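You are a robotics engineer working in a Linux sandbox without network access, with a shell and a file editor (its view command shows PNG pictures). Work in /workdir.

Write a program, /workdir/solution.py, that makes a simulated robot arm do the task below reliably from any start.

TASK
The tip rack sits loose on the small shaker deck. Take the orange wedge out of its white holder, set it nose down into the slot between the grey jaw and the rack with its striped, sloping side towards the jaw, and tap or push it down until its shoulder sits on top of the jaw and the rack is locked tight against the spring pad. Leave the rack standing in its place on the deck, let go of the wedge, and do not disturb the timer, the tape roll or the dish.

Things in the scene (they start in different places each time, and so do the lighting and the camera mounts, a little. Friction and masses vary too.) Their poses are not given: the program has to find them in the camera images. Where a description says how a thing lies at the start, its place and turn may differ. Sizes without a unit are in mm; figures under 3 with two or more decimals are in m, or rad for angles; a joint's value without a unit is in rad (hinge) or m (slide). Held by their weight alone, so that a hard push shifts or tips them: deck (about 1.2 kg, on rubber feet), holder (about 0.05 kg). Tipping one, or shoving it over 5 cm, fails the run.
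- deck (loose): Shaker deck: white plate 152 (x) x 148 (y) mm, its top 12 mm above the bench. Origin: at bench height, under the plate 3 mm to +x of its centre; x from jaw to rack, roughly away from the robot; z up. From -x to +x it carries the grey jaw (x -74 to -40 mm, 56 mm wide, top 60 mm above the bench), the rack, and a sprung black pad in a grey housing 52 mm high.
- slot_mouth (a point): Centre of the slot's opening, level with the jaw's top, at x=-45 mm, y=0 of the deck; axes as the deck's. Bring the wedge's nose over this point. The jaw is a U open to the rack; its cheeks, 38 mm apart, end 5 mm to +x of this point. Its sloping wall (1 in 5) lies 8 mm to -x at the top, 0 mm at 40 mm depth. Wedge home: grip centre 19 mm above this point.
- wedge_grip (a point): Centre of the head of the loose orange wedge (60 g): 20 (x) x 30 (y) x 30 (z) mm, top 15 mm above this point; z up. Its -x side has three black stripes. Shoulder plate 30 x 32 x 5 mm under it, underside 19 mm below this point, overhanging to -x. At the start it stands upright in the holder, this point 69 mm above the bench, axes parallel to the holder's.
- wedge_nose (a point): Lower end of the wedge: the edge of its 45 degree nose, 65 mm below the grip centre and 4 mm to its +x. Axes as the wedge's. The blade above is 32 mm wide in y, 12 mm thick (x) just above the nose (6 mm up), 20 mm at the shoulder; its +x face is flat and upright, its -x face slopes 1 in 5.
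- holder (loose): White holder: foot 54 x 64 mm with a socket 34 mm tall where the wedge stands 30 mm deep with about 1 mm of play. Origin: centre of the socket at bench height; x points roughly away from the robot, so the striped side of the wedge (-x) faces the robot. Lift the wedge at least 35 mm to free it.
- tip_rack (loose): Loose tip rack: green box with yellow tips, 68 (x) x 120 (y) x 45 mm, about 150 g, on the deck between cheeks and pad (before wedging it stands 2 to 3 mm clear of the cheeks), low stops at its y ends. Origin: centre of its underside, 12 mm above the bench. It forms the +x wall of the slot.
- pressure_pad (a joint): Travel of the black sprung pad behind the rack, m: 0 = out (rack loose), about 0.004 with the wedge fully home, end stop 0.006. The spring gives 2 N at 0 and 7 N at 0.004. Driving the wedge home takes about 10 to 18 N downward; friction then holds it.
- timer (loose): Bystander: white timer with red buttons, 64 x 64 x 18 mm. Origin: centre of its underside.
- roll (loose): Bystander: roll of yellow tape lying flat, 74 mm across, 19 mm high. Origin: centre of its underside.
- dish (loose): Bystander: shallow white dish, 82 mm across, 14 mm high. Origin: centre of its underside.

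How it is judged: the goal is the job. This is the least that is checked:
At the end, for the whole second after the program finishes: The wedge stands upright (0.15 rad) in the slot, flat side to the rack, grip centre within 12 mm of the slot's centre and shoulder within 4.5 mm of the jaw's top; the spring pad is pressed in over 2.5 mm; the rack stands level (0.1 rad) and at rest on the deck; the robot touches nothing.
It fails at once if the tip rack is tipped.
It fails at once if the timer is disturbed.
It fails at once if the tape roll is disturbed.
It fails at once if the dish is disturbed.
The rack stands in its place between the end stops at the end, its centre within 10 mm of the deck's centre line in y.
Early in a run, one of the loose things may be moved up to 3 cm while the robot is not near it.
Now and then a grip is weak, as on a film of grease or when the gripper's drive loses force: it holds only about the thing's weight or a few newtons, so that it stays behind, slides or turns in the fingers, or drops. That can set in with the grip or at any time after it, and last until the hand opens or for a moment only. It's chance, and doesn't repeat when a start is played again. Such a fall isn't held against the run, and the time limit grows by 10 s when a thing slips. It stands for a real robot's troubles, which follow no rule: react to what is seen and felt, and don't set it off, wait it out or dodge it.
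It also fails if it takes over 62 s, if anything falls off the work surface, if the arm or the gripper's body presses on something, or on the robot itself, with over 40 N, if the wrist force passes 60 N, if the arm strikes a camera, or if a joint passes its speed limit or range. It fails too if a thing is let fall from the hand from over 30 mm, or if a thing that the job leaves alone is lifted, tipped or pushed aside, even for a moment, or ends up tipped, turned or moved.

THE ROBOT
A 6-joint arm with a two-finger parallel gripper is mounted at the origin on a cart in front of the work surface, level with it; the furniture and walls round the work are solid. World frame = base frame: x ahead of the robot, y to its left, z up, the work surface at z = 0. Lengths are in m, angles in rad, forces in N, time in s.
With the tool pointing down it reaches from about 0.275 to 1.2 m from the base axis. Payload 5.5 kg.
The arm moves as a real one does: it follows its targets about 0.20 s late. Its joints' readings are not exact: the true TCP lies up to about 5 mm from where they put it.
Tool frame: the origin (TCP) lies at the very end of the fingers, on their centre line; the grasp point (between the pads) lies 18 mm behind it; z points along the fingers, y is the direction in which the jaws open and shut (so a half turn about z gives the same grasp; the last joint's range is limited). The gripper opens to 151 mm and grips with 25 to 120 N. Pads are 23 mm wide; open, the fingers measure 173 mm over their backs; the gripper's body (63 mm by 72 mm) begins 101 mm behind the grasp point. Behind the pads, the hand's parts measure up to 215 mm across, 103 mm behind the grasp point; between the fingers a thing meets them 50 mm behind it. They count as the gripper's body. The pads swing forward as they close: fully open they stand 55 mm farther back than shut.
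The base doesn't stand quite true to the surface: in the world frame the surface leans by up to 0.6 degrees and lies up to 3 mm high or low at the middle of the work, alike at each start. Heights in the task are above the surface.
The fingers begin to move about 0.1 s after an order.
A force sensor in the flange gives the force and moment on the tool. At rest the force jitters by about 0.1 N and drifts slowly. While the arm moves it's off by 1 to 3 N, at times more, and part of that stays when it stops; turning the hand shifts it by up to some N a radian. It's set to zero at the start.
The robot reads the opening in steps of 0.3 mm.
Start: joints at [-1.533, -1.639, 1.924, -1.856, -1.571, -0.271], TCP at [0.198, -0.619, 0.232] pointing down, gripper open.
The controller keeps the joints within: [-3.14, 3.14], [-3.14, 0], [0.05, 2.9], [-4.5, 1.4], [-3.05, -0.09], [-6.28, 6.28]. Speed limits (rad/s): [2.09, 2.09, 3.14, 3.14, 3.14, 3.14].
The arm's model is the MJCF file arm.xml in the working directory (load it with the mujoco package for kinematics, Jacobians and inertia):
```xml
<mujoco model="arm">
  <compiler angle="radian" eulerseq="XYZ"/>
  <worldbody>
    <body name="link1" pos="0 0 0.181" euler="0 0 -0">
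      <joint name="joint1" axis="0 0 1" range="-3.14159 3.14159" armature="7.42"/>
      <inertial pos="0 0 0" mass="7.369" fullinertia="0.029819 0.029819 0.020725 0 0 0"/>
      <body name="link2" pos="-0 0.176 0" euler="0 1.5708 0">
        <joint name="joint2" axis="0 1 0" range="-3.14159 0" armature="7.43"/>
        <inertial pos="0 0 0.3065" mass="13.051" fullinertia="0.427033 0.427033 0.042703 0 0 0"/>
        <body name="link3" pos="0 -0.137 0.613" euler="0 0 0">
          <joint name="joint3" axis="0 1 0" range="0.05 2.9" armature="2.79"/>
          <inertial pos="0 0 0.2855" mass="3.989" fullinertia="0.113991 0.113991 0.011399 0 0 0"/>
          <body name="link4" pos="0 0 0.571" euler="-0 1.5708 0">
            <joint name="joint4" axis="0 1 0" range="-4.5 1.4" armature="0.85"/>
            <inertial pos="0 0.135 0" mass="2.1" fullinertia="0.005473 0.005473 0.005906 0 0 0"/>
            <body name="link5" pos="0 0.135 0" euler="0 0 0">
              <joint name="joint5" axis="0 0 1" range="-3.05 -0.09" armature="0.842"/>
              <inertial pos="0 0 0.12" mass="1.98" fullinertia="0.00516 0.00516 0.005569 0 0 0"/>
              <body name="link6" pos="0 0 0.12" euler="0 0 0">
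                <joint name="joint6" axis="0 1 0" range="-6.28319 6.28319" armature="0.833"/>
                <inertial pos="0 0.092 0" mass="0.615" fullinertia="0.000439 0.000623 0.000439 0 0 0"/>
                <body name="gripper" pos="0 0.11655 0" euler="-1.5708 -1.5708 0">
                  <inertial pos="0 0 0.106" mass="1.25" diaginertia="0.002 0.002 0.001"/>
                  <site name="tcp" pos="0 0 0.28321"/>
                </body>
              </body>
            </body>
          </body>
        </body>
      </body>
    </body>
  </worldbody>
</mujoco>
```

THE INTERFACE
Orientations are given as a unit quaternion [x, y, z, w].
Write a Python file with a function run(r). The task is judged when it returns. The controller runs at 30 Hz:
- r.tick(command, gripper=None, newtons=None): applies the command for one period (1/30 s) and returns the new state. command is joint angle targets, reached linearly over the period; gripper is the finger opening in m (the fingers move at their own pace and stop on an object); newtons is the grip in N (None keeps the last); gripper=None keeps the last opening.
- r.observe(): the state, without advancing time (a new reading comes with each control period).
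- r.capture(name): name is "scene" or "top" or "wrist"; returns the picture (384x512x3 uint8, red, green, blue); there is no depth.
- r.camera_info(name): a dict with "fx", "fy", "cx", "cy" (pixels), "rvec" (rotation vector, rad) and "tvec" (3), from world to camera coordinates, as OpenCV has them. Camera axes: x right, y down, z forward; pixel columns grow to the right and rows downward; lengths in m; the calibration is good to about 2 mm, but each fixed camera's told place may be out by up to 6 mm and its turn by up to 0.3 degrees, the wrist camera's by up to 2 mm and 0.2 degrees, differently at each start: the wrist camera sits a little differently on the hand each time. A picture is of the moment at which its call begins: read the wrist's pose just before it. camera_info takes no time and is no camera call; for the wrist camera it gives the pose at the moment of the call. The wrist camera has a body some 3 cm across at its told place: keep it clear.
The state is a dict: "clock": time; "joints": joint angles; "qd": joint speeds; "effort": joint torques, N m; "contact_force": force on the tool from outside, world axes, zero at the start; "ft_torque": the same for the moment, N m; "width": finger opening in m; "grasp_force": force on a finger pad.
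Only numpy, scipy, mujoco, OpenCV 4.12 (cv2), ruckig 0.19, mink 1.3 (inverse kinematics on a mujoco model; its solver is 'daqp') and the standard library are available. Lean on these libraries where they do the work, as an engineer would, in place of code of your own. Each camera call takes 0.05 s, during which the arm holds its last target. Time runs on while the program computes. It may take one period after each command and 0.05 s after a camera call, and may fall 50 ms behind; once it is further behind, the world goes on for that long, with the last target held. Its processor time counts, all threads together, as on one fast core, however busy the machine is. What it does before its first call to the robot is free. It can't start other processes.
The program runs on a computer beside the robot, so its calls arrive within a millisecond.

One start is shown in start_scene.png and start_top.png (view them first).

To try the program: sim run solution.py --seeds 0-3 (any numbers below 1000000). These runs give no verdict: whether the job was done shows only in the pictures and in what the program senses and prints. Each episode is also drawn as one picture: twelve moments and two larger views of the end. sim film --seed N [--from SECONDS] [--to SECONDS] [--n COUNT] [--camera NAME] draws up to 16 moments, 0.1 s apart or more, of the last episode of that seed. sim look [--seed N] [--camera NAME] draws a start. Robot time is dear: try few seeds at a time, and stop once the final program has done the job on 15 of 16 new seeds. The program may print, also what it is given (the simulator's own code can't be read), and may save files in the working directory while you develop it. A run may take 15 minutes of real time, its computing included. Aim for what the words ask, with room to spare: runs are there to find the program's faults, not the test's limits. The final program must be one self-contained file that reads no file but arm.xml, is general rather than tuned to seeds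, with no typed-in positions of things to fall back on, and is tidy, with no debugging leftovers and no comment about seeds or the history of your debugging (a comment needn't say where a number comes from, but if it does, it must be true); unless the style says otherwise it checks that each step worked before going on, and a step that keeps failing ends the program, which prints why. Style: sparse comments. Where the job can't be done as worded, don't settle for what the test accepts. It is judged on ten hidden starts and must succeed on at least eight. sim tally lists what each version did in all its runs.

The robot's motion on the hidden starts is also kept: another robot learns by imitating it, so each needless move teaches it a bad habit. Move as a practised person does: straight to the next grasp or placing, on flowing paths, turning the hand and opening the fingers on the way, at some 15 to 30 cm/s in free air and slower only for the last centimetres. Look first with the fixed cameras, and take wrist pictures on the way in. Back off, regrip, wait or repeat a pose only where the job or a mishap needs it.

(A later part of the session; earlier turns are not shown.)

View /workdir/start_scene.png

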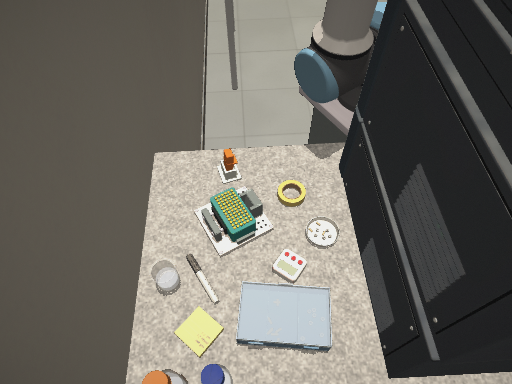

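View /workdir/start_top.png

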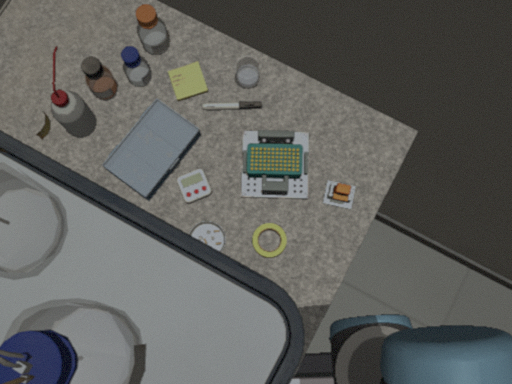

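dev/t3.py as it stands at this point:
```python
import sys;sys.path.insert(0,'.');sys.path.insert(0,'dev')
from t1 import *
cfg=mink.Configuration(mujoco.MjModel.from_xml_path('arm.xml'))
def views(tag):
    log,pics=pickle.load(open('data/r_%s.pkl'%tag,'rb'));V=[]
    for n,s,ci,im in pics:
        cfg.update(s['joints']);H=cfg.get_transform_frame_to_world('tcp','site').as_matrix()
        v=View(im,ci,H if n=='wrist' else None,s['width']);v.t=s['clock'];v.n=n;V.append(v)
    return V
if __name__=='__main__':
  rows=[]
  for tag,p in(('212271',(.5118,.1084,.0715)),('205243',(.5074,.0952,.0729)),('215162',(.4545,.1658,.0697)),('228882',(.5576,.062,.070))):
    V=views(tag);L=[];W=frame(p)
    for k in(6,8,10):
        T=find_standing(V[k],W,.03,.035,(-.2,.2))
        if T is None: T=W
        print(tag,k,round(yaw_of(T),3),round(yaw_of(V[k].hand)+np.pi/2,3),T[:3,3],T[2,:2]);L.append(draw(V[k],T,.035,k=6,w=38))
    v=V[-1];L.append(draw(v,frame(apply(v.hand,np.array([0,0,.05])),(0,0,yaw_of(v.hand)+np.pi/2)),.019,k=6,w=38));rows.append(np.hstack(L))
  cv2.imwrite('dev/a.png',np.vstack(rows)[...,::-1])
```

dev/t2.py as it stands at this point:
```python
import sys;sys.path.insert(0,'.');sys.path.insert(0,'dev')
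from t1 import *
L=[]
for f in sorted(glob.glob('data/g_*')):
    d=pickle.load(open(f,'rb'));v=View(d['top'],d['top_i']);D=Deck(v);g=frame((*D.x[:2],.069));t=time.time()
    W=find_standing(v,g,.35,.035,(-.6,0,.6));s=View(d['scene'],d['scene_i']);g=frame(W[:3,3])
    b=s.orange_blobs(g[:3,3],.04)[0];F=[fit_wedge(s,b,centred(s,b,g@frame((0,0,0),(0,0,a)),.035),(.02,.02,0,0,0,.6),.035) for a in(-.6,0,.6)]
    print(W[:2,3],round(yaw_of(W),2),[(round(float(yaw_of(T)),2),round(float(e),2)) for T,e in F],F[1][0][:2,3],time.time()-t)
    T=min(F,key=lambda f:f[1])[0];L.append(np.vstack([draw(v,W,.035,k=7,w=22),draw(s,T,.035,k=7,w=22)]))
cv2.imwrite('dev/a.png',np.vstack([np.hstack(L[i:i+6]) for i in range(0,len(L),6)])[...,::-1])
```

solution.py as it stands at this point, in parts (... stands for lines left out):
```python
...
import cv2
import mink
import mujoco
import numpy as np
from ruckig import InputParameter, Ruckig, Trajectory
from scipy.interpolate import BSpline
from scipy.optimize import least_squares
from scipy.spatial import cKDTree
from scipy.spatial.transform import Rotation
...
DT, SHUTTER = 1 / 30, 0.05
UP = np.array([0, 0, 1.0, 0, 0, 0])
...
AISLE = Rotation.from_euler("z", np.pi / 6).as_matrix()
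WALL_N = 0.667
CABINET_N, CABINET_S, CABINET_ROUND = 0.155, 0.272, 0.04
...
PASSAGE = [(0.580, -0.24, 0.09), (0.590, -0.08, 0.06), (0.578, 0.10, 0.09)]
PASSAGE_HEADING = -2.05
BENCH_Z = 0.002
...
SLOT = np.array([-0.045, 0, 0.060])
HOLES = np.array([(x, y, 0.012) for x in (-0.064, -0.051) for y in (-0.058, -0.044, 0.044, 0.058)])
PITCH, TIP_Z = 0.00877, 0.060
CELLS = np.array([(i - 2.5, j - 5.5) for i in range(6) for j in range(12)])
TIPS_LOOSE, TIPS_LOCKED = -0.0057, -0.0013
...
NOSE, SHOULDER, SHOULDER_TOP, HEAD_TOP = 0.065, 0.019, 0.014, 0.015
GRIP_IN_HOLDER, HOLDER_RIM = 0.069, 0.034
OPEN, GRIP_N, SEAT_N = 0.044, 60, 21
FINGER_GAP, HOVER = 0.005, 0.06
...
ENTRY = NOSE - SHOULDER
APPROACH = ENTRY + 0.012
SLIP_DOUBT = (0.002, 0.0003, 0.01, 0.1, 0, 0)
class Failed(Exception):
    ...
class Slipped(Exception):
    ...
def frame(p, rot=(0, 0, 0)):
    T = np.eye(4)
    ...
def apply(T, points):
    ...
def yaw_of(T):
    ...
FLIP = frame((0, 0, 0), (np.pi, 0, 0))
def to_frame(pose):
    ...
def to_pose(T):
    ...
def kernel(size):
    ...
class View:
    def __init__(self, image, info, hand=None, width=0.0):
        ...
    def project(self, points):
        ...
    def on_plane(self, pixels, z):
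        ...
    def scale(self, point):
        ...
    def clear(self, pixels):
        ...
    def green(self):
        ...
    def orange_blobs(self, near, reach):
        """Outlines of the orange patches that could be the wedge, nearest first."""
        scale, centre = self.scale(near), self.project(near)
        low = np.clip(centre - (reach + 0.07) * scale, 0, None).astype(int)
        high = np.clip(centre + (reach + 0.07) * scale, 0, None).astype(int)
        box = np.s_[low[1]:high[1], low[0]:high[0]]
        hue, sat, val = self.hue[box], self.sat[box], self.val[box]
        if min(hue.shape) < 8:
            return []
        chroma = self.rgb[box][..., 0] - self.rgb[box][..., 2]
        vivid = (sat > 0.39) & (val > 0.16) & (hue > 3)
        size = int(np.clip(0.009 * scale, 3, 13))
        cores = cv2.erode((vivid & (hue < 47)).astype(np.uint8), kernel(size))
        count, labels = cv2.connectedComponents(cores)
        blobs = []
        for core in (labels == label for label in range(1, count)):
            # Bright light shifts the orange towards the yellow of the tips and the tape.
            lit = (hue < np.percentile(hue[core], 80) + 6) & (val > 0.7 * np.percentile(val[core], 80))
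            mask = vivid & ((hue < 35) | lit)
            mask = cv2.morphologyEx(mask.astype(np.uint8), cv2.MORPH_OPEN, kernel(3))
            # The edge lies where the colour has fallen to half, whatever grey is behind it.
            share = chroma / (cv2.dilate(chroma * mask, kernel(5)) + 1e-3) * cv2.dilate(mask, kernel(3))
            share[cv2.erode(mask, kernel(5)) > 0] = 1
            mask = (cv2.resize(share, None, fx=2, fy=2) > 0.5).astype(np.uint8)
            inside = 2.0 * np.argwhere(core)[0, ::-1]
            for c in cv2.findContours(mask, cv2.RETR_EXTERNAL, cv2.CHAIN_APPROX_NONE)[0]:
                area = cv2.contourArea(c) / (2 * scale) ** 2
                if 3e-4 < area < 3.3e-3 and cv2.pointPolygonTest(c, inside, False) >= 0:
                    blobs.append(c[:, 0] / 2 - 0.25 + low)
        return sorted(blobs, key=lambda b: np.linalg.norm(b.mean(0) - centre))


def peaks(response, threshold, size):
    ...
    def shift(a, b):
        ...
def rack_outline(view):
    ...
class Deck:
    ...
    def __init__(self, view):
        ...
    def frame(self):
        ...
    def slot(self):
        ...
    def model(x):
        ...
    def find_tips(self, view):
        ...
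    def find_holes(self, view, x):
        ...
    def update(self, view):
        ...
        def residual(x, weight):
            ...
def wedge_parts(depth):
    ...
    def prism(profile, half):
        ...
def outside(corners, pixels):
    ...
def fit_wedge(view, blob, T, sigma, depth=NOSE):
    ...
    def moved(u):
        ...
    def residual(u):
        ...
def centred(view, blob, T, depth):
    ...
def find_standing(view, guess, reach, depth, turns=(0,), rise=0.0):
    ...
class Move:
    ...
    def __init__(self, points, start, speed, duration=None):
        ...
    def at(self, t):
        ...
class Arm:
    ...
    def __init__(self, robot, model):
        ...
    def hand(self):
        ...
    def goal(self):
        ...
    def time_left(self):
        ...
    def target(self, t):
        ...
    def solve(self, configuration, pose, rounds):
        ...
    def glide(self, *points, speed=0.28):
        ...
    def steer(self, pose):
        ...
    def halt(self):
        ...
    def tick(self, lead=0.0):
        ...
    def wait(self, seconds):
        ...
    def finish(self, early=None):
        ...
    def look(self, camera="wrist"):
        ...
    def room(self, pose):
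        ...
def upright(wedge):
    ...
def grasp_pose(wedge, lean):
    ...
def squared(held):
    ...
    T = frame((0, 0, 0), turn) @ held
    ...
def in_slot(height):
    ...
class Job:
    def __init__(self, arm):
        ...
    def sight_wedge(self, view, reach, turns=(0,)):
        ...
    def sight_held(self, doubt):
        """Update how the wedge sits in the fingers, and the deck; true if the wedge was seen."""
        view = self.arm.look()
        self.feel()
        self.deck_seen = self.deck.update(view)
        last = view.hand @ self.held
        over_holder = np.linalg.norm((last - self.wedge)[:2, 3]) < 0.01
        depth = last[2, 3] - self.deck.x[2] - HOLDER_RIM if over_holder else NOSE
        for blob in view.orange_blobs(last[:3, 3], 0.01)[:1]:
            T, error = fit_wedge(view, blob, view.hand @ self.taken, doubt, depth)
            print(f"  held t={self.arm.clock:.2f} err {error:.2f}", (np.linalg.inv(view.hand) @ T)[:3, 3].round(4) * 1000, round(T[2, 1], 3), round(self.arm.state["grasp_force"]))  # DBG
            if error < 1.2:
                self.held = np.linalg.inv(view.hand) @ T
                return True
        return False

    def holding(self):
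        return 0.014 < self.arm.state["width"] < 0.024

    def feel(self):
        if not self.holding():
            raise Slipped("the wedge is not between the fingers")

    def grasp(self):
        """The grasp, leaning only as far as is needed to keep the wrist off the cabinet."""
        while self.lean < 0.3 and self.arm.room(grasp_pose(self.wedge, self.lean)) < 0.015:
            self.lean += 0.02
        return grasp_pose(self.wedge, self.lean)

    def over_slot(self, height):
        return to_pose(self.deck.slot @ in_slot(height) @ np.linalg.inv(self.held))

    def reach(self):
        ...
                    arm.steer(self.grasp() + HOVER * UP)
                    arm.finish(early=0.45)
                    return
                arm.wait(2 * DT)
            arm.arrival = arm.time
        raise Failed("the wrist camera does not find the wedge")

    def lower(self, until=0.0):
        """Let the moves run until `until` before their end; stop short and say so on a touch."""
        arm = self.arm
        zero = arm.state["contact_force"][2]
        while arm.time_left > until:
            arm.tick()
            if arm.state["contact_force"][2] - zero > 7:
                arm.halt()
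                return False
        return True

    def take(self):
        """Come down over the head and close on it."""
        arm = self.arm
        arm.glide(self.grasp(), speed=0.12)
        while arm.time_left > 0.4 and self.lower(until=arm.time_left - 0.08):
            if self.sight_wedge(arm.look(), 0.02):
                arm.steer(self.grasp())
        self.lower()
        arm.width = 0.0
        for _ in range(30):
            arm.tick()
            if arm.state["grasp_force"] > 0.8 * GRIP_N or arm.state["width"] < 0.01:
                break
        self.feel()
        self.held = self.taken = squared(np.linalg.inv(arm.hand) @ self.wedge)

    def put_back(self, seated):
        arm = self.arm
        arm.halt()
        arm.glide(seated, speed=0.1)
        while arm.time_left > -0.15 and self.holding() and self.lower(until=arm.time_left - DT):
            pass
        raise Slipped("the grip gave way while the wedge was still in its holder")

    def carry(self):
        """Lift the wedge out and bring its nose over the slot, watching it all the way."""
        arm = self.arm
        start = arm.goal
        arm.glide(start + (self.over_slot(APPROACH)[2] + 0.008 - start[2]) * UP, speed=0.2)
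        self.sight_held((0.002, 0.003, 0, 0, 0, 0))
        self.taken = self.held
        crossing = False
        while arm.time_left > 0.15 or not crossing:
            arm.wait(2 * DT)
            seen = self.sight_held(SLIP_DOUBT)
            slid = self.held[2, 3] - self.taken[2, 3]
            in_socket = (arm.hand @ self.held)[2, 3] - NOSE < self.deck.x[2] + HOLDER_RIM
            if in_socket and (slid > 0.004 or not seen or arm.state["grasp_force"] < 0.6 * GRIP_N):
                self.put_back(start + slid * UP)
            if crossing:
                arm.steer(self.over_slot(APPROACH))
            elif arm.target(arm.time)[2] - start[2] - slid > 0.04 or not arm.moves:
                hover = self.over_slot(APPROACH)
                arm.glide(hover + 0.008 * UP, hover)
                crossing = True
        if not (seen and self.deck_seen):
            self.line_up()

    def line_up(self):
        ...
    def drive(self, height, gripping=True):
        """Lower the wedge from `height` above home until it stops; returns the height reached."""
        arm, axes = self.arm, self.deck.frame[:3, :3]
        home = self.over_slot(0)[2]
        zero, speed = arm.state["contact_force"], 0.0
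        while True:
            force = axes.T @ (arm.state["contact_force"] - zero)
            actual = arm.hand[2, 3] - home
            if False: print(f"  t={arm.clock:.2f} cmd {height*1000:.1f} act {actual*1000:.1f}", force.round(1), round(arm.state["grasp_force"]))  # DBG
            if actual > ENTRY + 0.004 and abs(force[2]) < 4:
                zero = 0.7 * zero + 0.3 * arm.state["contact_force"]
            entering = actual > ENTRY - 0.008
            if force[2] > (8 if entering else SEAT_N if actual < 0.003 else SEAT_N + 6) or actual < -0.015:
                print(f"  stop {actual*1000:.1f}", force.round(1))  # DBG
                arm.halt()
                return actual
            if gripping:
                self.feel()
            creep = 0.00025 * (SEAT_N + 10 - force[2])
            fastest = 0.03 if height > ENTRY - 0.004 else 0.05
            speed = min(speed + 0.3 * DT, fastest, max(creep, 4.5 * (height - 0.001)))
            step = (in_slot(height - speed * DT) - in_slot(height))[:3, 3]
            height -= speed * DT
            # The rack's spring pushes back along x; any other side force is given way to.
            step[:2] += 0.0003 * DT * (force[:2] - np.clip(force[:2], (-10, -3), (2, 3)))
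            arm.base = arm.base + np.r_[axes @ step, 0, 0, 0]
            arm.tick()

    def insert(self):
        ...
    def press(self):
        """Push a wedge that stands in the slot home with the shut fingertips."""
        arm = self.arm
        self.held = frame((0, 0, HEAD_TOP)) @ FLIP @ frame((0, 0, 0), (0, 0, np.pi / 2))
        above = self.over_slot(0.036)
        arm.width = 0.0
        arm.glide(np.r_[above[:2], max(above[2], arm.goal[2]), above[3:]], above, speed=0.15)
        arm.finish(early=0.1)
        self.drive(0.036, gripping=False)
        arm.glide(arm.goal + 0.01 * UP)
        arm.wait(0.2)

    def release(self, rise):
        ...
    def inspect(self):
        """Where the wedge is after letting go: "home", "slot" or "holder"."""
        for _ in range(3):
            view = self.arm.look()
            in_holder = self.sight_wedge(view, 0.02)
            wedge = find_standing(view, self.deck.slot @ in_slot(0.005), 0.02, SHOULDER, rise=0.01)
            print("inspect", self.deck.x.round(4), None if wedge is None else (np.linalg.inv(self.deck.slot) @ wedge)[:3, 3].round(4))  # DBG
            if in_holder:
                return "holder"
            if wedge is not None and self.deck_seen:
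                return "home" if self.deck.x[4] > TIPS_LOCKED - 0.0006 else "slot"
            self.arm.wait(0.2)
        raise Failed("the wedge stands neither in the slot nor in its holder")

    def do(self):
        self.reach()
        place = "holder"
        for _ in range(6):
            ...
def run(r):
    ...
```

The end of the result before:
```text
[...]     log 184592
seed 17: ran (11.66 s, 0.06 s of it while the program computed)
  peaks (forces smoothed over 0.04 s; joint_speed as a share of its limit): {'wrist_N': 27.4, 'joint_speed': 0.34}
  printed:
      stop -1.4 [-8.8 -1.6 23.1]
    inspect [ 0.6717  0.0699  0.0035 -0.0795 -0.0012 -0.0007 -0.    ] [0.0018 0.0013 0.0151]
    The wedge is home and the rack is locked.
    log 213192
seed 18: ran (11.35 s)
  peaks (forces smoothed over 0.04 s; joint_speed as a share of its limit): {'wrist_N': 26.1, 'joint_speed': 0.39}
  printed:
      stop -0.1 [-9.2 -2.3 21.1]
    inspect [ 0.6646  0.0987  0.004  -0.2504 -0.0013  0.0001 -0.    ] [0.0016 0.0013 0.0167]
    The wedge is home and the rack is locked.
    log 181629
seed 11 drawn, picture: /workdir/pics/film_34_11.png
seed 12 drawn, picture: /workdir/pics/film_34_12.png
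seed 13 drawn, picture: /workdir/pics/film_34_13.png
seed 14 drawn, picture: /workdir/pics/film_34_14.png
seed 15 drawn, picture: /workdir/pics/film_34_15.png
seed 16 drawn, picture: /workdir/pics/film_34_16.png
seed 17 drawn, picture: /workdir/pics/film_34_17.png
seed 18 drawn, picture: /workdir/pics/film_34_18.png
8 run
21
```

```bash
cd /workdir; awk '/^seed 1[2578]: /{p=1} /^seed 1[346]: /{p=0} p' dev/out.txt | cut -c1-150; cat > dev/t7.py <<'E'
import sys;sys.path.insert(0,'.');sys.path.insert(0,'dev')
from t3 import *
W,Hh=1800,260;im=np.full((Hh*len(sys.argv[1:]),W,3),255,'u1')
for k,tag in enumerate(sys.argv[1:]):
    log,pics=pickle.load(open('data/r_%s.pkl'%tag,'rb'));P=[];t=[]
    for q,g,s in log: cfg.update(s['joints']);P.append(cfg.data.site_xpos[0].copy());t.append(s['clock'])
    P=np.array(P);t=np.array(t);v=np.linalg.norm(np.gradient(P,t,axis=0),axis=1)
    for y,c in((v/.35,(0,0,255)),(P[:,2]/.25,(255,0,0)),(np.array([s['contact_force'][2] for _,_,s in log])/35+.1,(0,150,0)),(np.array([s['width'] for _,_,s in log])/.16,(0,0,0))):
        cv2.polylines(im,[np.c_[t*W/12,Hh*(k+1)-5-y*(Hh-10)].astype('i4')],False,c,1,cv2.LINE_AA)
for i in range(12): im[::4,i*150]=128
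cv2.imwrite('dev/a.png',im)
E
python dev/t7.py 185363 175907 213192 216729
```

View /workdir/dev/a.png

```text
seed 12: ran (11.63 s)
  peaks (forces smoothed over 0.04 s; joint_speed as a share of its limit): {'wrist_N': 29.18, 'joint_speed': 0.34}
  printed:
      wedge t=0.00 left 0.00 False None [0.5563 0.2189 0.002 ]
      wedge t=0.00 left 0.00 False (([0.4792, 0.0677, 0.071 ]), (-0.086)) [0.5563 0.2189 0.002 ]
      wedge t=2.83 left 1.04 False None [0.5563 0.2189 0.002 ]
      wedge t=3.38 left 0.49 True None [0.5563 0.2189 0.002 ]
      wedge t=3.53 left 0.34 True None [0.5563 0.2189 0.002 ]
      wedge t=3.68 left 0.19 True (([0.4813, 0.0613, 0.071 ]), (-0.05)) [0.5563 0.2189 0.002 ]
      wedge t=3.80 left 0.73 True (([0.4812, 0.0614, 0.071 ]), (-0.052)) [0.5563 0.2189 0.002 ]
      wedge t=3.92 left 0.62 True (([0.4811, 0.0612, 0.071 ]), (-0.051)) [0.5563 0.2189 0.002 ]
      wedge t=4.03 left 0.50 True (([0.4811, 0.0612, 0.071 ]), (-0.051)) [0.5563 0.2189 0.002 ]
      wedge t=4.15 left 0.38 True (([0.481 , 0.0612, 0.071 ]), (-0.053)) [0.5563 0.2189 0.002 ]
      held t=4.90 err 0.42 [-0.4  0.2 -8.4] -0.0 60
      held t=5.05 err 0.19 [-0.4  0.2 -7.8] 0.046 60
      held t=5.20 err 0.22 [-0.4  0.3 -7.8] 0.044 60
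      held t=5.35 err 0.39 [-0.4  0.  -7.8] 0.01 60
      held t=5.50 err 0.43 [-0.4  0.  -7.7] 0.007 60
      held t=5.65 err 0.45 [-0.4  0.1 -7.6] 0.007 60
      held t=5.80 err 0.42 [-0.4 -0.  -7. ] 0.003 60
      held t=5.95 err 0.42 [-0.4 -0.1 -7.2] 0.001 60
      held t=6.10 err 0.41 [-0.4 -0.  -7.7] 0.001 60
      held t=6.25 err 0.37 [-0.4 -0.1 -7.7] 0.003 60
      held t=6.40 err 0.39 [-0.4 -0.1 -7.6] -0.006 60
      held t=6.55 err 0.40 [-0.4 -0.2 -7.6] -0.002 60
      held t=6.77 err 0.36 [-0.4 -0.2 -7.6] -0.003 60
      stop -2.4 [-9.9 -3.1 23.9]
      wedge t=10.25 left -0.02 True None [0.5649 0.2148 0.0037]
    inspect [ 0.5649  0.2148  0.0037 -0.1912 -0.0014 -0.0013  0.    ] [0.0015 0.0023 0.0114]
    The wedge is home and the rack is locked.
    log 185363
seed 15: ran (11.62 s)
  peaks (forces smoothed over 0.04 s; joint_speed as a share of its limit): {'wrist_N': 27.75, 'joint_speed': 0.51}
  printed:
      wedge t=0.00 left 0.00 False None [0.5869 0.2262 0.002 ]
      wedge t=0.00 left 0.00 False (([0.4523, 0.1632, 0.071 ]), (0.501)) [0.5869 0.2262 0.002 ]
      wedge t=3.20 left 1.06 False None [0.5869 0.2262 0.002 ]
      wedge t=3.75 left 0.51 True (([0.4521, 0.1613, 0.071 ]), (0.492)) [0.5869 0.2262 0.002 ]
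      wedge t=3.97 left 0.72 True (([0.4534, 0.1605, 0.071 ]), (0.5)) [0.5869 0.2262 0.002 ]
      wedge t=4.08 left 0.60 True (([0.4533, 0.1585, 0.0717]), (0.519)) [0.5944 0.2255 0.0027]
      wedge t=4.20 left 0.48 True (([0.4533, 0.1575, 0.0712]), (0.532)) [0.5948 0.2244 0.0022]
      wedge t=4.32 left 0.37 True (([0.4536, 0.157 , 0.0713]), (0.544)) [0.5951 0.2238 0.0023]
      held t=5.03 err 0.50 [-0.7 -0.7 -7.3] -0.0 60
      held t=5.18 err 0.35 [-0.7 -0.6 -6.6] 0.056 60
      held t=5.33 err 0.37 [-0.7 -0.8 -6.7] 0.045 60
      held t=5.48 err 0.42 [-0.7 -0.7 -6.5] 0.014 60
      held t=5.63 err 0.45 [-0.7 -0.8 -6.5] 0.001 60
      held t=5.78 err 0.45 [-0.7 -0.8 -6.5] -0.002 60
      held t=5.93 err 0.46 [-0.7 -0.8 -6.5] 0.0 60
      held t=6.08 err 0.39 [-0.7 -0.8 -6.4] -0.001 60
      held t=6.23 err 0.40 [-0.7 -0.8 -6.3] 0.004 60
      held t=6.38 err 0.37 [-0.7 -0.7 -6.6] -0.002 60
      held t=6.53 err 0.37 [-0.6 -0.9 -6.4] -0.001 60
      held t=6.75 err 0.38 [-0.6 -0.7 -6.2] 0.004 60
      stop -2.5 [-10.7  -3.3  23.4]
      wedge t=10.23 left -0.02 True None [0.5967 0.2228 0.0043]
    inspect [ 0.5967  0.2228  0.0043 -0.271  -0.0015 -0.0019  0.    ] [0.0015 0.0019 0.014 ]
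    The wedge is home and the rack is locked.
    log 175907
seed 17: ran (11.66 s, 0.06 s of it while the program computed)
  peaks (forces smoothed over 0.04 s; joint_speed as a share of its limit): {'wrist_N': 27.4, 'joint_speed': 0.34}
  printed:
      wedge t=0.00 left 0.00 False (([0.4484, 0.0787, 0.071 ]), (0.183)) [0.6561 0.0737 0.002 ]
      wedge t=2.96 left 1.05 False (([0.4487, 0.0787, 0.071 ]), (0.178)) [0.6561 0.0737 0.002 ]
      wedge t=3.51 left 0.50 True None [0.6714 0.0707 0.0021]
      wedge t=3.66 left 0.35 True None [0.6714 0.0704 0.0026]
      wedge t=3.81 left 0.20 True (([0.4443, 0.0736, 0.0723]), (0.231)) [0.6716 0.0703 0.0033]
      wedge t=3.92 left 0.73 True (([0.4448, 0.0732, 0.0725]), (0.219)) [0.6717 0.0703 0.0035]
      wedge t=4.04 left 0.62 True (([0.445 , 0.073 , 0.0727]), (0.201)) [0.6716 0.0702 0.0037]
      wedge t=4.16 left 0.50 True (([0.4449, 0.0728, 0.0728]), (0.2)) [0.6717 0.0701 0.0038]
      wedge t=4.28 left 0.38 True (([0.4449, 0.0731, 0.0725]), (0.211)) [0.6716 0.0702 0.0035]
      held t=5.03 err 0.70 [-0.2  0.1 -8.4] -0.0 60
      held t=5.17 err 0.42 [-0.3  0.3 -7.6] 0.066 60
      held t=5.33 err 0.46 [-0.3  0.3 -7.6] 0.055 60
      held t=5.47 err 0.59 [-0.3  0.  -7.7] 0.012 60
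      held t=5.62 err 0.67 [-0.4  0.1 -8.5] 0.008 60
      held t=5.78 err 0.73 [-0.4  0.2 -8.8] 0.008 60
      held t=5.92 err 0.64 [-0.4  0.1 -7.6] 0.016 60
      held t=6.08 err 0.70 [-0.4  0.  -7.5] 0.016 60
      held t=6.22 err 0.63 [-0.4 -0.1 -7.2] 0.013 60
      held t=6.38 err 0.65 [-0.4 -0.1 -7.1] 0.009 60
      held t=6.53 err 0.66 [-0.4 -0.2 -7.2] 0.002 60
      held t=6.67 err 0.57 [-0.3 -0.1 -7.1] -0.005 60
      held t=6.89 err 0.61 [-0.4 -0.  -7.1] -0.004 60
      stop -1.4 [-8.8 -1.6 23.1]
      wedge t=10.28 left -0.02 True None [0.6717 0.0699 0.0035]
    inspect [ 0.6717  0.0699  0.0035 -0.0795 -0.0012 -0.0007 -0.    ] [0.0018 0.0013 0.0151]
    The wedge is home and the rack is locked.
    log 213192
seed 18: ran (11.35 s)
  peaks (forces smoothed over 0.04 s; joint_speed as a share of its limit): {'wrist_N': 26.1, 'joint_speed': 0.39}
  printed:
      wedge t=0.00 left 0.00 False (([0.4532, 0.113 , 0.071 ]), (0.446)) [0.656  0.1059 0.002 ]
      wedge t=3.03 left 1.06 False (([0.4533, 0.1131, 0.071 ]), (0.442)) [0.656  0.1059 0.002 ]
      wedge t=3.58 left 0.51 True None [0.656  0.1059 0.002 ]
      wedge t=3.73 left 0.36 True (([0.4495, 0.107 , 0.0725]), (0.458)) [0.6628 0.1003 0.0035]
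      wedge t=3.85 left 0.73 True (([0.4492, 0.1061, 0.0728]), (0.473)) [0.663  0.0996 0.0038]
      wedge t=3.97 left 0.62 True (([0.4496, 0.1052, 0.0728]), (0.487)) [0.6631 0.0989 0.0038]
      wedge t=4.08 left 0.50 True (([0.4496, 0.1048, 0.0726]), (0.493)) [0.6631 0.0984 0.0036]
      wedge t=4.20 left 0.38 True (([0.4498, 0.1046, 0.0727]), (0.487)) [0.6631 0.0982 0.0037]
      held t=4.95 err 0.45 [-0.4  0.6 -8.2] -0.0 61
      held t=5.10 err 0.17 [-0.5  0.8 -7.6] 0.055 60
      held t=5.25 err 0.21 [-0.5  0.7 -7.6] 0.049 60
      held t=5.40 err 0.35 [-0.5  0.6 -7.4] 0.017 60
      held t=5.55 err 0.43 [-0.5  0.5 -7.5] 0.013 60
      held t=5.70 err 0.53 [-0.5  0.6 -7.4] 0.012 60
      held t=5.85 err 0.52 [-0.5  0.7 -7.3] 0.016 60
      held t=6.00 err 0.59 [-0.6  0.7 -8.1] 0.015 60
      held t=6.15 err 0.61 [-0.6  0.6 -7.4] 0.016 60
      held t=6.30 err 0.61 [-0.6  0.6 -7.4] 0.01 60
      held t=6.45 err 0.54 [-0.5  0.2 -7.4] -0.005 60
      held t=6.60 err 0.43 [-0.5  0.2 -7.4] -0.012 60
      held t=6.82 err 0.47 [-0.5  0.5 -7.3] -0.004 60
      stop -0.1 [-9.2 -2.3 21.1]
      wedge t=9.97 left -0.02 True None [0.6646 0.0987 0.004 ]
    inspect [ 0.6646  0.0987  0.004  -0.2504 -0.0013  0.0001 -0.    ] [0.0016 0.0013 0.0167]
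    The wedge is home and the rack is locked.
    log 181629
seed 11 drawn, picture: /workdir/pics/film_34_11.png
seed 12 drawn, picture: /workdir/pics/film_34_12.png
seed 13 drawn, picture: /workdir/pics/film_34_13.png
seed 14 drawn, picture: /workdir/pics/film_34_14.png
seed 15 drawn, picture: /workdir/pics/film_34_15.png
seed 16 drawn, picture: /workdir/pics/film_34_16.png
seed 17 drawn, picture: /workdir/pics/film_34_17.png
seed 18 drawn, picture: /workdir/pics/film_34_18.png
8 run
```

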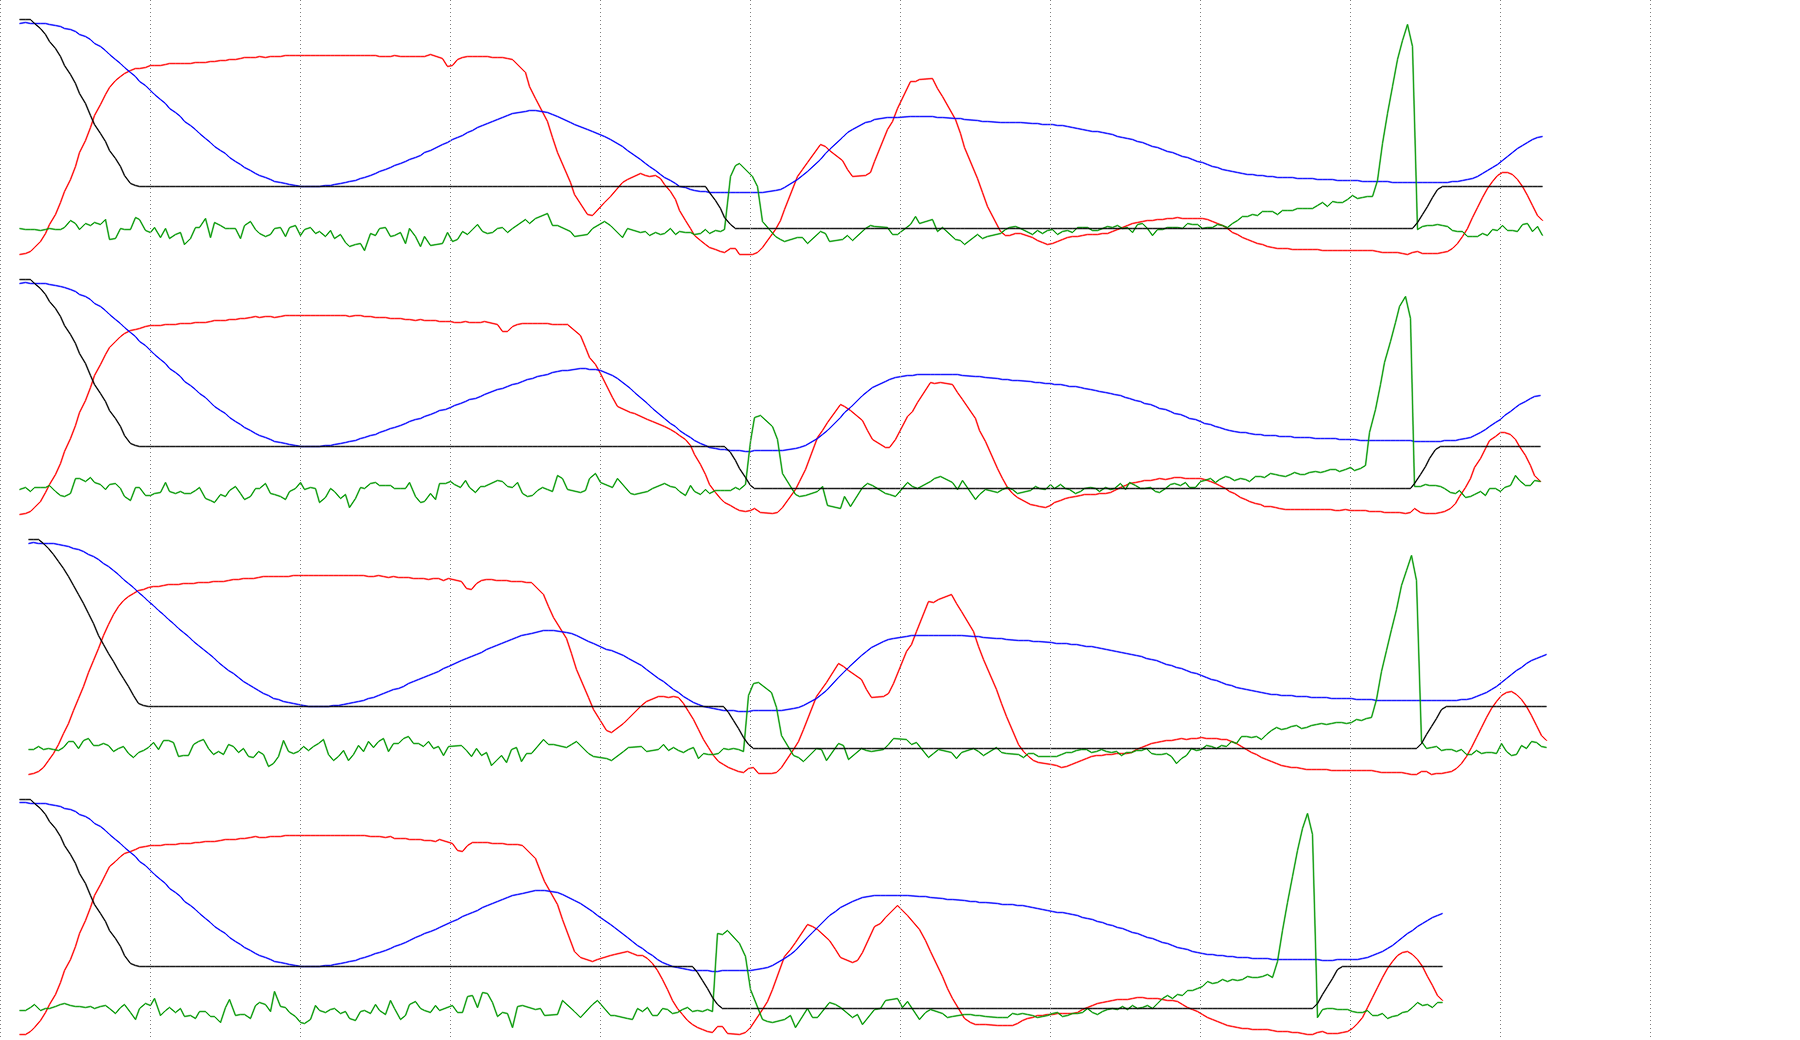

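```bash
cd /workdir; cat > dev/t8.py <<'E'
import sys;sys.path.insert(0,'.');sys.path.insert(0,'dev')
from t3 import *
L=[]
for tag,p in(('185363',(.481,.061,.071)),('175907',(.453,.16,.071))):
    V=views(tag);v=V[1];g=frame(p)
    for b in v.orange_blobs(g[:3,3],.04): print(tag,b.mean(0),[round(fit_wedge(v,b,centred(v,b,g@frame((0,0,0),(0,0,a)),.035),(.02,.02,0,.02,.08,.6),.035)[1],2) for a in(-.5,.5)])
    L.append(draw(v,g,.035,k=7,w=32))
    c=v.project(g[:3,3]).astype(int);print(v.hue[c[1]-12:c[1]+14:2,c[0]].round(),v.sat[c[1]-12:c[1]+14:2,c[0]].round(2))
v=views('213192')[18];L.append(draw(v,frame(apply(v.hand,np.array([0,0,-.0075])),(0,0,yaw_of(v.hand)+np.pi/2)),.065,k=4,w=56))
cv2.imwrite('dev/a.png',np.hstack(L)[...,::-1])
E
python dev/t8.py
```

View /workdir/dev/a.png

```text
185363 [239.6923 164.4712] [np.float64(0.98), np.float64(1.1)]
[39. 31. 35. 31. 27. 26. 20. 17. 17. 17. 16. 17. 17.] [0.07 0.06 0.06 0.06 0.71 0.69 0.67 0.46 0.41 0.36 0.43 0.32 0.33]
175907 [294.2595 174.9786] [np.float64(1.39), np.float64(1.13)]
[32. 37. 34. 29. 29. 30. 22. 22. 22. 23. 22. 22. 23.] [0.06 0.06 0.06 0.75 0.74 0.73 0.73 0.76 0.75 0.77 0.75 0.75 0.76]
```

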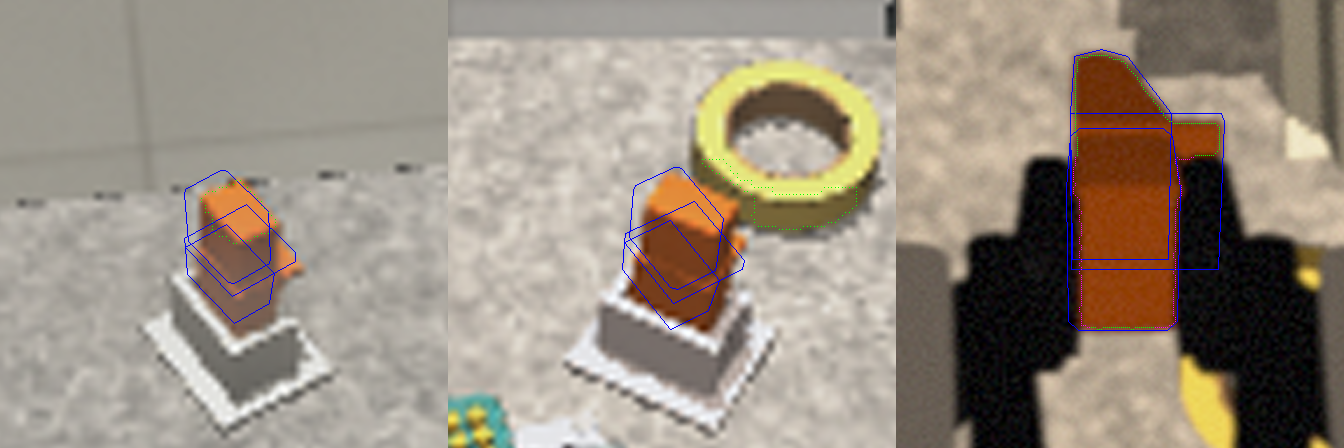

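```bash
cd /workdir; python - <<'E'
s=open('solution.py').read()
a=s.index('        vivid = (sat > 0.39)');b=s.index('def peaks')
s=s[:a]+'''        vivid = (sat > np.where(hue < 28, 0.27, 0.39)) & (val > 0.16) & (hue > 3)
        size = int(np.clip(0.009 * scale, 3, 13))
        blobs = []
        # Bright light shifts the orange towards the yellow of the tips and the tape, so try two limits.
        for limit in (35, 47):
            count, labels = cv2.connectedComponents(cv2.erode(np.uint8(vivid & (hue < limit)), kernel(size)))
            for core in (labels == label for label in range(1, count)):
                lit = (hue < np.percentile(hue[core], 80) + 6) & (val > 0.7 * np.percentile(val[core], 80))
                mask = cv2.morphologyEx(np.uint8(vivid & ((hue < 35) | lit)), cv2.MORPH_OPEN, kernel(3))
                # The edge lies where the colour has fallen to half, whatever grey is behind it.
                share = chroma / (cv2.dilate(chroma * mask, kernel(5)) + 1e-3) * cv2.dilate(mask, kernel(3))
                share[cv2.erode(mask, kernel(5)) > 0] = 1
                mask = np.uint8(cv2.resize(share, None, fx=2, fy=2) > 0.5)
                inside = 2.0 * np.argwhere(core)[0, ::-1]
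                for c in cv2.findContours(mask, cv2.RETR_EXTERNAL, cv2.CHAIN_APPROX_NONE)[0]:
                    blob, area = c[:, 0] / 2 - 0.25 + low, cv2.contourArea(c) / (2 * scale) ** 2
                    new = all(np.linalg.norm(b.mean(0) - blob.mean(0)) > 0.5 for b in blobs)
                    if new and 3e-4 < area < 3.3e-3 and cv2.pointPolygonTest(c, inside, False) >= 0:
                        blobs.append(blob)
        return sorted(blobs, key=lambda b: np.linalg.norm(b.mean(0) - centre))


'''+s[b:]
a=s.index('        for blob in view.orange_blobs(last');b=s.index('    def holding')
s=s[:a]+'''        fits = [fit_wedge(view, blob, view.hand @ self.taken, doubt, depth)
                for blob in view.orange_blobs(last[:3, 3], 0.0)[:2]]
        T, error = min(fits, key=lambda fit: fit[1], default=(last, np.inf))
        print(f"  held t={self.arm.clock:.2f} err {error:.2f}", len(fits), (np.linalg.inv(view.hand) @ T)[:3, 3].round(4) * 1000, round(T[2, 1], 3), round(self.arm.state["grasp_force"]))  # DBG
        if error < 1.2:
            self.held = np.linalg.inv(view.hand) @ T
        return error < 1.2

'''+s[b:]
a=s.index('    def holding');b=s.index('    def grasp(self)')
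s=s[:a]+'''    def feel(self):
        if not 0.014 < self.arm.state["width"] < 0.024:
            raise Slipped("the wedge is not between the fingers")

    def firm(self):
        return self.arm.state["grasp_force"] > 0.6 * GRIP_N

'''+s[b:]
a=s.index('    def lower(');b=s.index('    def carry(')
s=s[:a]+'''    def lower(self, until=0.0, gripping=False):
        """Let the moves run until `until` before their end; false if a touch stopped them."""
        arm = self.arm
        while arm.time_left > until:
            arm.tick()
            if gripping:
                self.feel()
            if arm.state["contact_force"][2] > 9:
                arm.halt()
                return False
        return True

    def take(self):
        """Come down over the head and close on it."""
        arm = self.arm
        pose = self.grasp()
        arm.glide(pose + min(HOVER, arm.goal[2] - pose[2]) * UP, pose, speed=0.12)
        while arm.time_left > 0.4 and self.lower(until=arm.time_left - 0.08):
            if self.sight_wedge(arm.look(), 0.02):
                arm.steer(self.grasp())
        self.lower()
        arm.width = 0.0
        for _ in range(15):
            arm.tick()
            if self.firm():
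                break
        else:
            raise Slipped("the fingers do not close firmly")
        self.feel()
        self.held = self.taken = squared(np.linalg.inv(arm.hand) @ self.wedge)

    def put_back(self, seated):
        self.arm.halt()
        self.arm.glide(seated, speed=0.1)
        self.lower(until=-0.15, gripping=True)
        raise Slipped("the grip gave way while the wedge was still in its holder")

'''+s[b:]
s=s.replace('''not seen or arm.state["grasp_force"] < 0.6 * GRIP_N)''','''not seen or not self.firm())''')
s=s.replace('''        arm.width = 0.0
        arm.glide(np.r_[above[:2], max(above[2], arm.goal[2]), above[3:]], above, speed=0.15)
        arm.finish(early=0.1)
''','''        arm.glide(np.r_[arm.goal[:2], above[2:]], above, speed=0.15)
        arm.finish()
        arm.width = 0.0
        arm.wait(0.3)
''').replace("4.5 * (height - 0.001)","4.5 * height")
s=s.replace('''            self.arm.wait(0.2)
        raise Failed("the wedge stands neither''','''            self.arm.wait(0.2)
        scene = self.arm.look("scene")
        if self.sight_wedge(scene, 0.025):
            return "holder"
        if find_standing(scene, self.deck.slot @ in_slot(0.01), 0.025, SHOULDER, rise=0.01) is not None:
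            return "slot"
        raise Failed("the wedge stands neither''')
open('solution.py','w').write(s)
E
python dev/t8.py | grep ^1; python dev/t2.py | cut -c1-90
cat > dev/t9.py <<'E'
import sys;sys.path.insert(0,'.');sys.path.insert(0,'dev')
from t3 import *
import os
for f in sorted(glob.glob('data/r_*')):
    V=views(f[7:13]);D=Deck(V[0]);o=[]
    for v in V[:2]:
        t=time.time();T=find_standing(v,frame((*D.x[:2],.071)),.32,.035,(-.5,.5));o.append(None if T is None else (T[:2,3],round(float(yaw_of(T)),2),round(time.time()-t,2)))
    print(f,o)
E
python dev/t9.py
```

```text
185363 [239.6364 170.8364] [np.float64(0.51), np.float64(0.54)]
175907 [281.1441 182.8347] [np.float64(0.21), np.float64(0.2)]
175907 [294.2595 174.9786] [np.float64(1.39), np.float64(1.13)]
[0.5    0.0754] 0.21 [(-1.04, 0.63), (0.2, 0.19), (0.22, 0.18)] [0.5114 0.0715] 0.20494341
[0.4475 0.0443] -0.52 [(-0.62, 0.31), (-0.5, 0.24), (0.95, 0.48)] [0.4379 0.0442] 0.232474
[0.5148 0.1108] -0.26 [(-0.68, 0.62), (-0.28, 0.3), (0.89, 0.56)] [0.5117 0.1193] 0.203700
[0.5046 0.0945] 0.01 [(-1.1, 0.6), (-0.03, 0.36), (-0.02, 0.36)] [0.5078 0.099 ] 0.2277455
[0.4508 0.1698] -0.06 [(-0.1, 0.32), (-0.08, 0.32), (-0.07, 0.32)] [0.456  0.1661] 0.42572
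[0.5482 0.0675] -0.02 [(-0.96, 0.69), (-0.04, 0.47), (-0.03, 0.46)] [0.5536 0.0608] 0.2160
[0.4742 0.1577] 0.61 [(0.53, 0.18), (0.56, 0.17), (0.57, 0.17)] [0.4768 0.1581] 0.26916408
[0.438  0.1251] -0.15 [(-0.2, 0.4), (-0.19, 0.39), (0.81, 0.66)] [0.4339 0.1283] 0.2077493
[0.4846 0.0244] -0.56 [(-0.62, 0.27), (-0.61, 0.27), (1.02, 0.56)] [0.4766 0.0279] 0.28593
[0.4519 0.1223] -0.11 [(-0.15, 0.37), (-0.12, 0.37), (-0.11, 0.37)] [0.458  0.1245] 0.2426
[0.5132 0.1572] -0.1 [(-1.01, 0.73), (-0.1, 0.36), (-0.09, 0.36)] [0.5132 0.1593] 0.211151
[0.3768 0.1662] 0.18 [(0.11, 0.19), (0.13, 0.19), (0.16, 0.19)] [0.3804 0.1633] 0.22644615
data/r_175907.pkl [(array([0.4481, 0.1608]), 0.48, 0.12), (array([0.4486, 0.1617]), 0.51, 0.25)]
data/r_181629.pkl [(array([0.4478, 0.1123]), 0.47, 0.18), (array([0.4513, 0.1121]), 0.45, 0.12)]
data/r_184592.pkl [(array([0.5278, 0.1299]), 0.29, 0.16), (array([0.537 , 0.1441]), 0.29, 0.26)]
data/r_185363.pkl [(array([0.4767, 0.0679]), -0.09, 0.1), (array([0.4793, 0.0661]), -0.17, 0.1)]
data/r_191767.pkl [(array([0.3767, 0.1663]), 0.17, 0.1), (array([0.3816, 0.1649]), 0.17, 0.18)]
data/r_202988.pkl [(array([0.4605, 0.0432]), -0.5, 0.1), (array([0.465 , 0.0429]), -0.48, 0.07)]
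data/r_213192.pkl [(array([0.4353, 0.0797]), 0.15, 0.09), (array([0.4465, 0.0784]), 0.18, 0.21)]
data/r_216729.pkl [(array([0.4967, 0.078 ]), 0.23, 0.07), (array([0.4907, 0.08  ]), 0.28, 0.07)]
```

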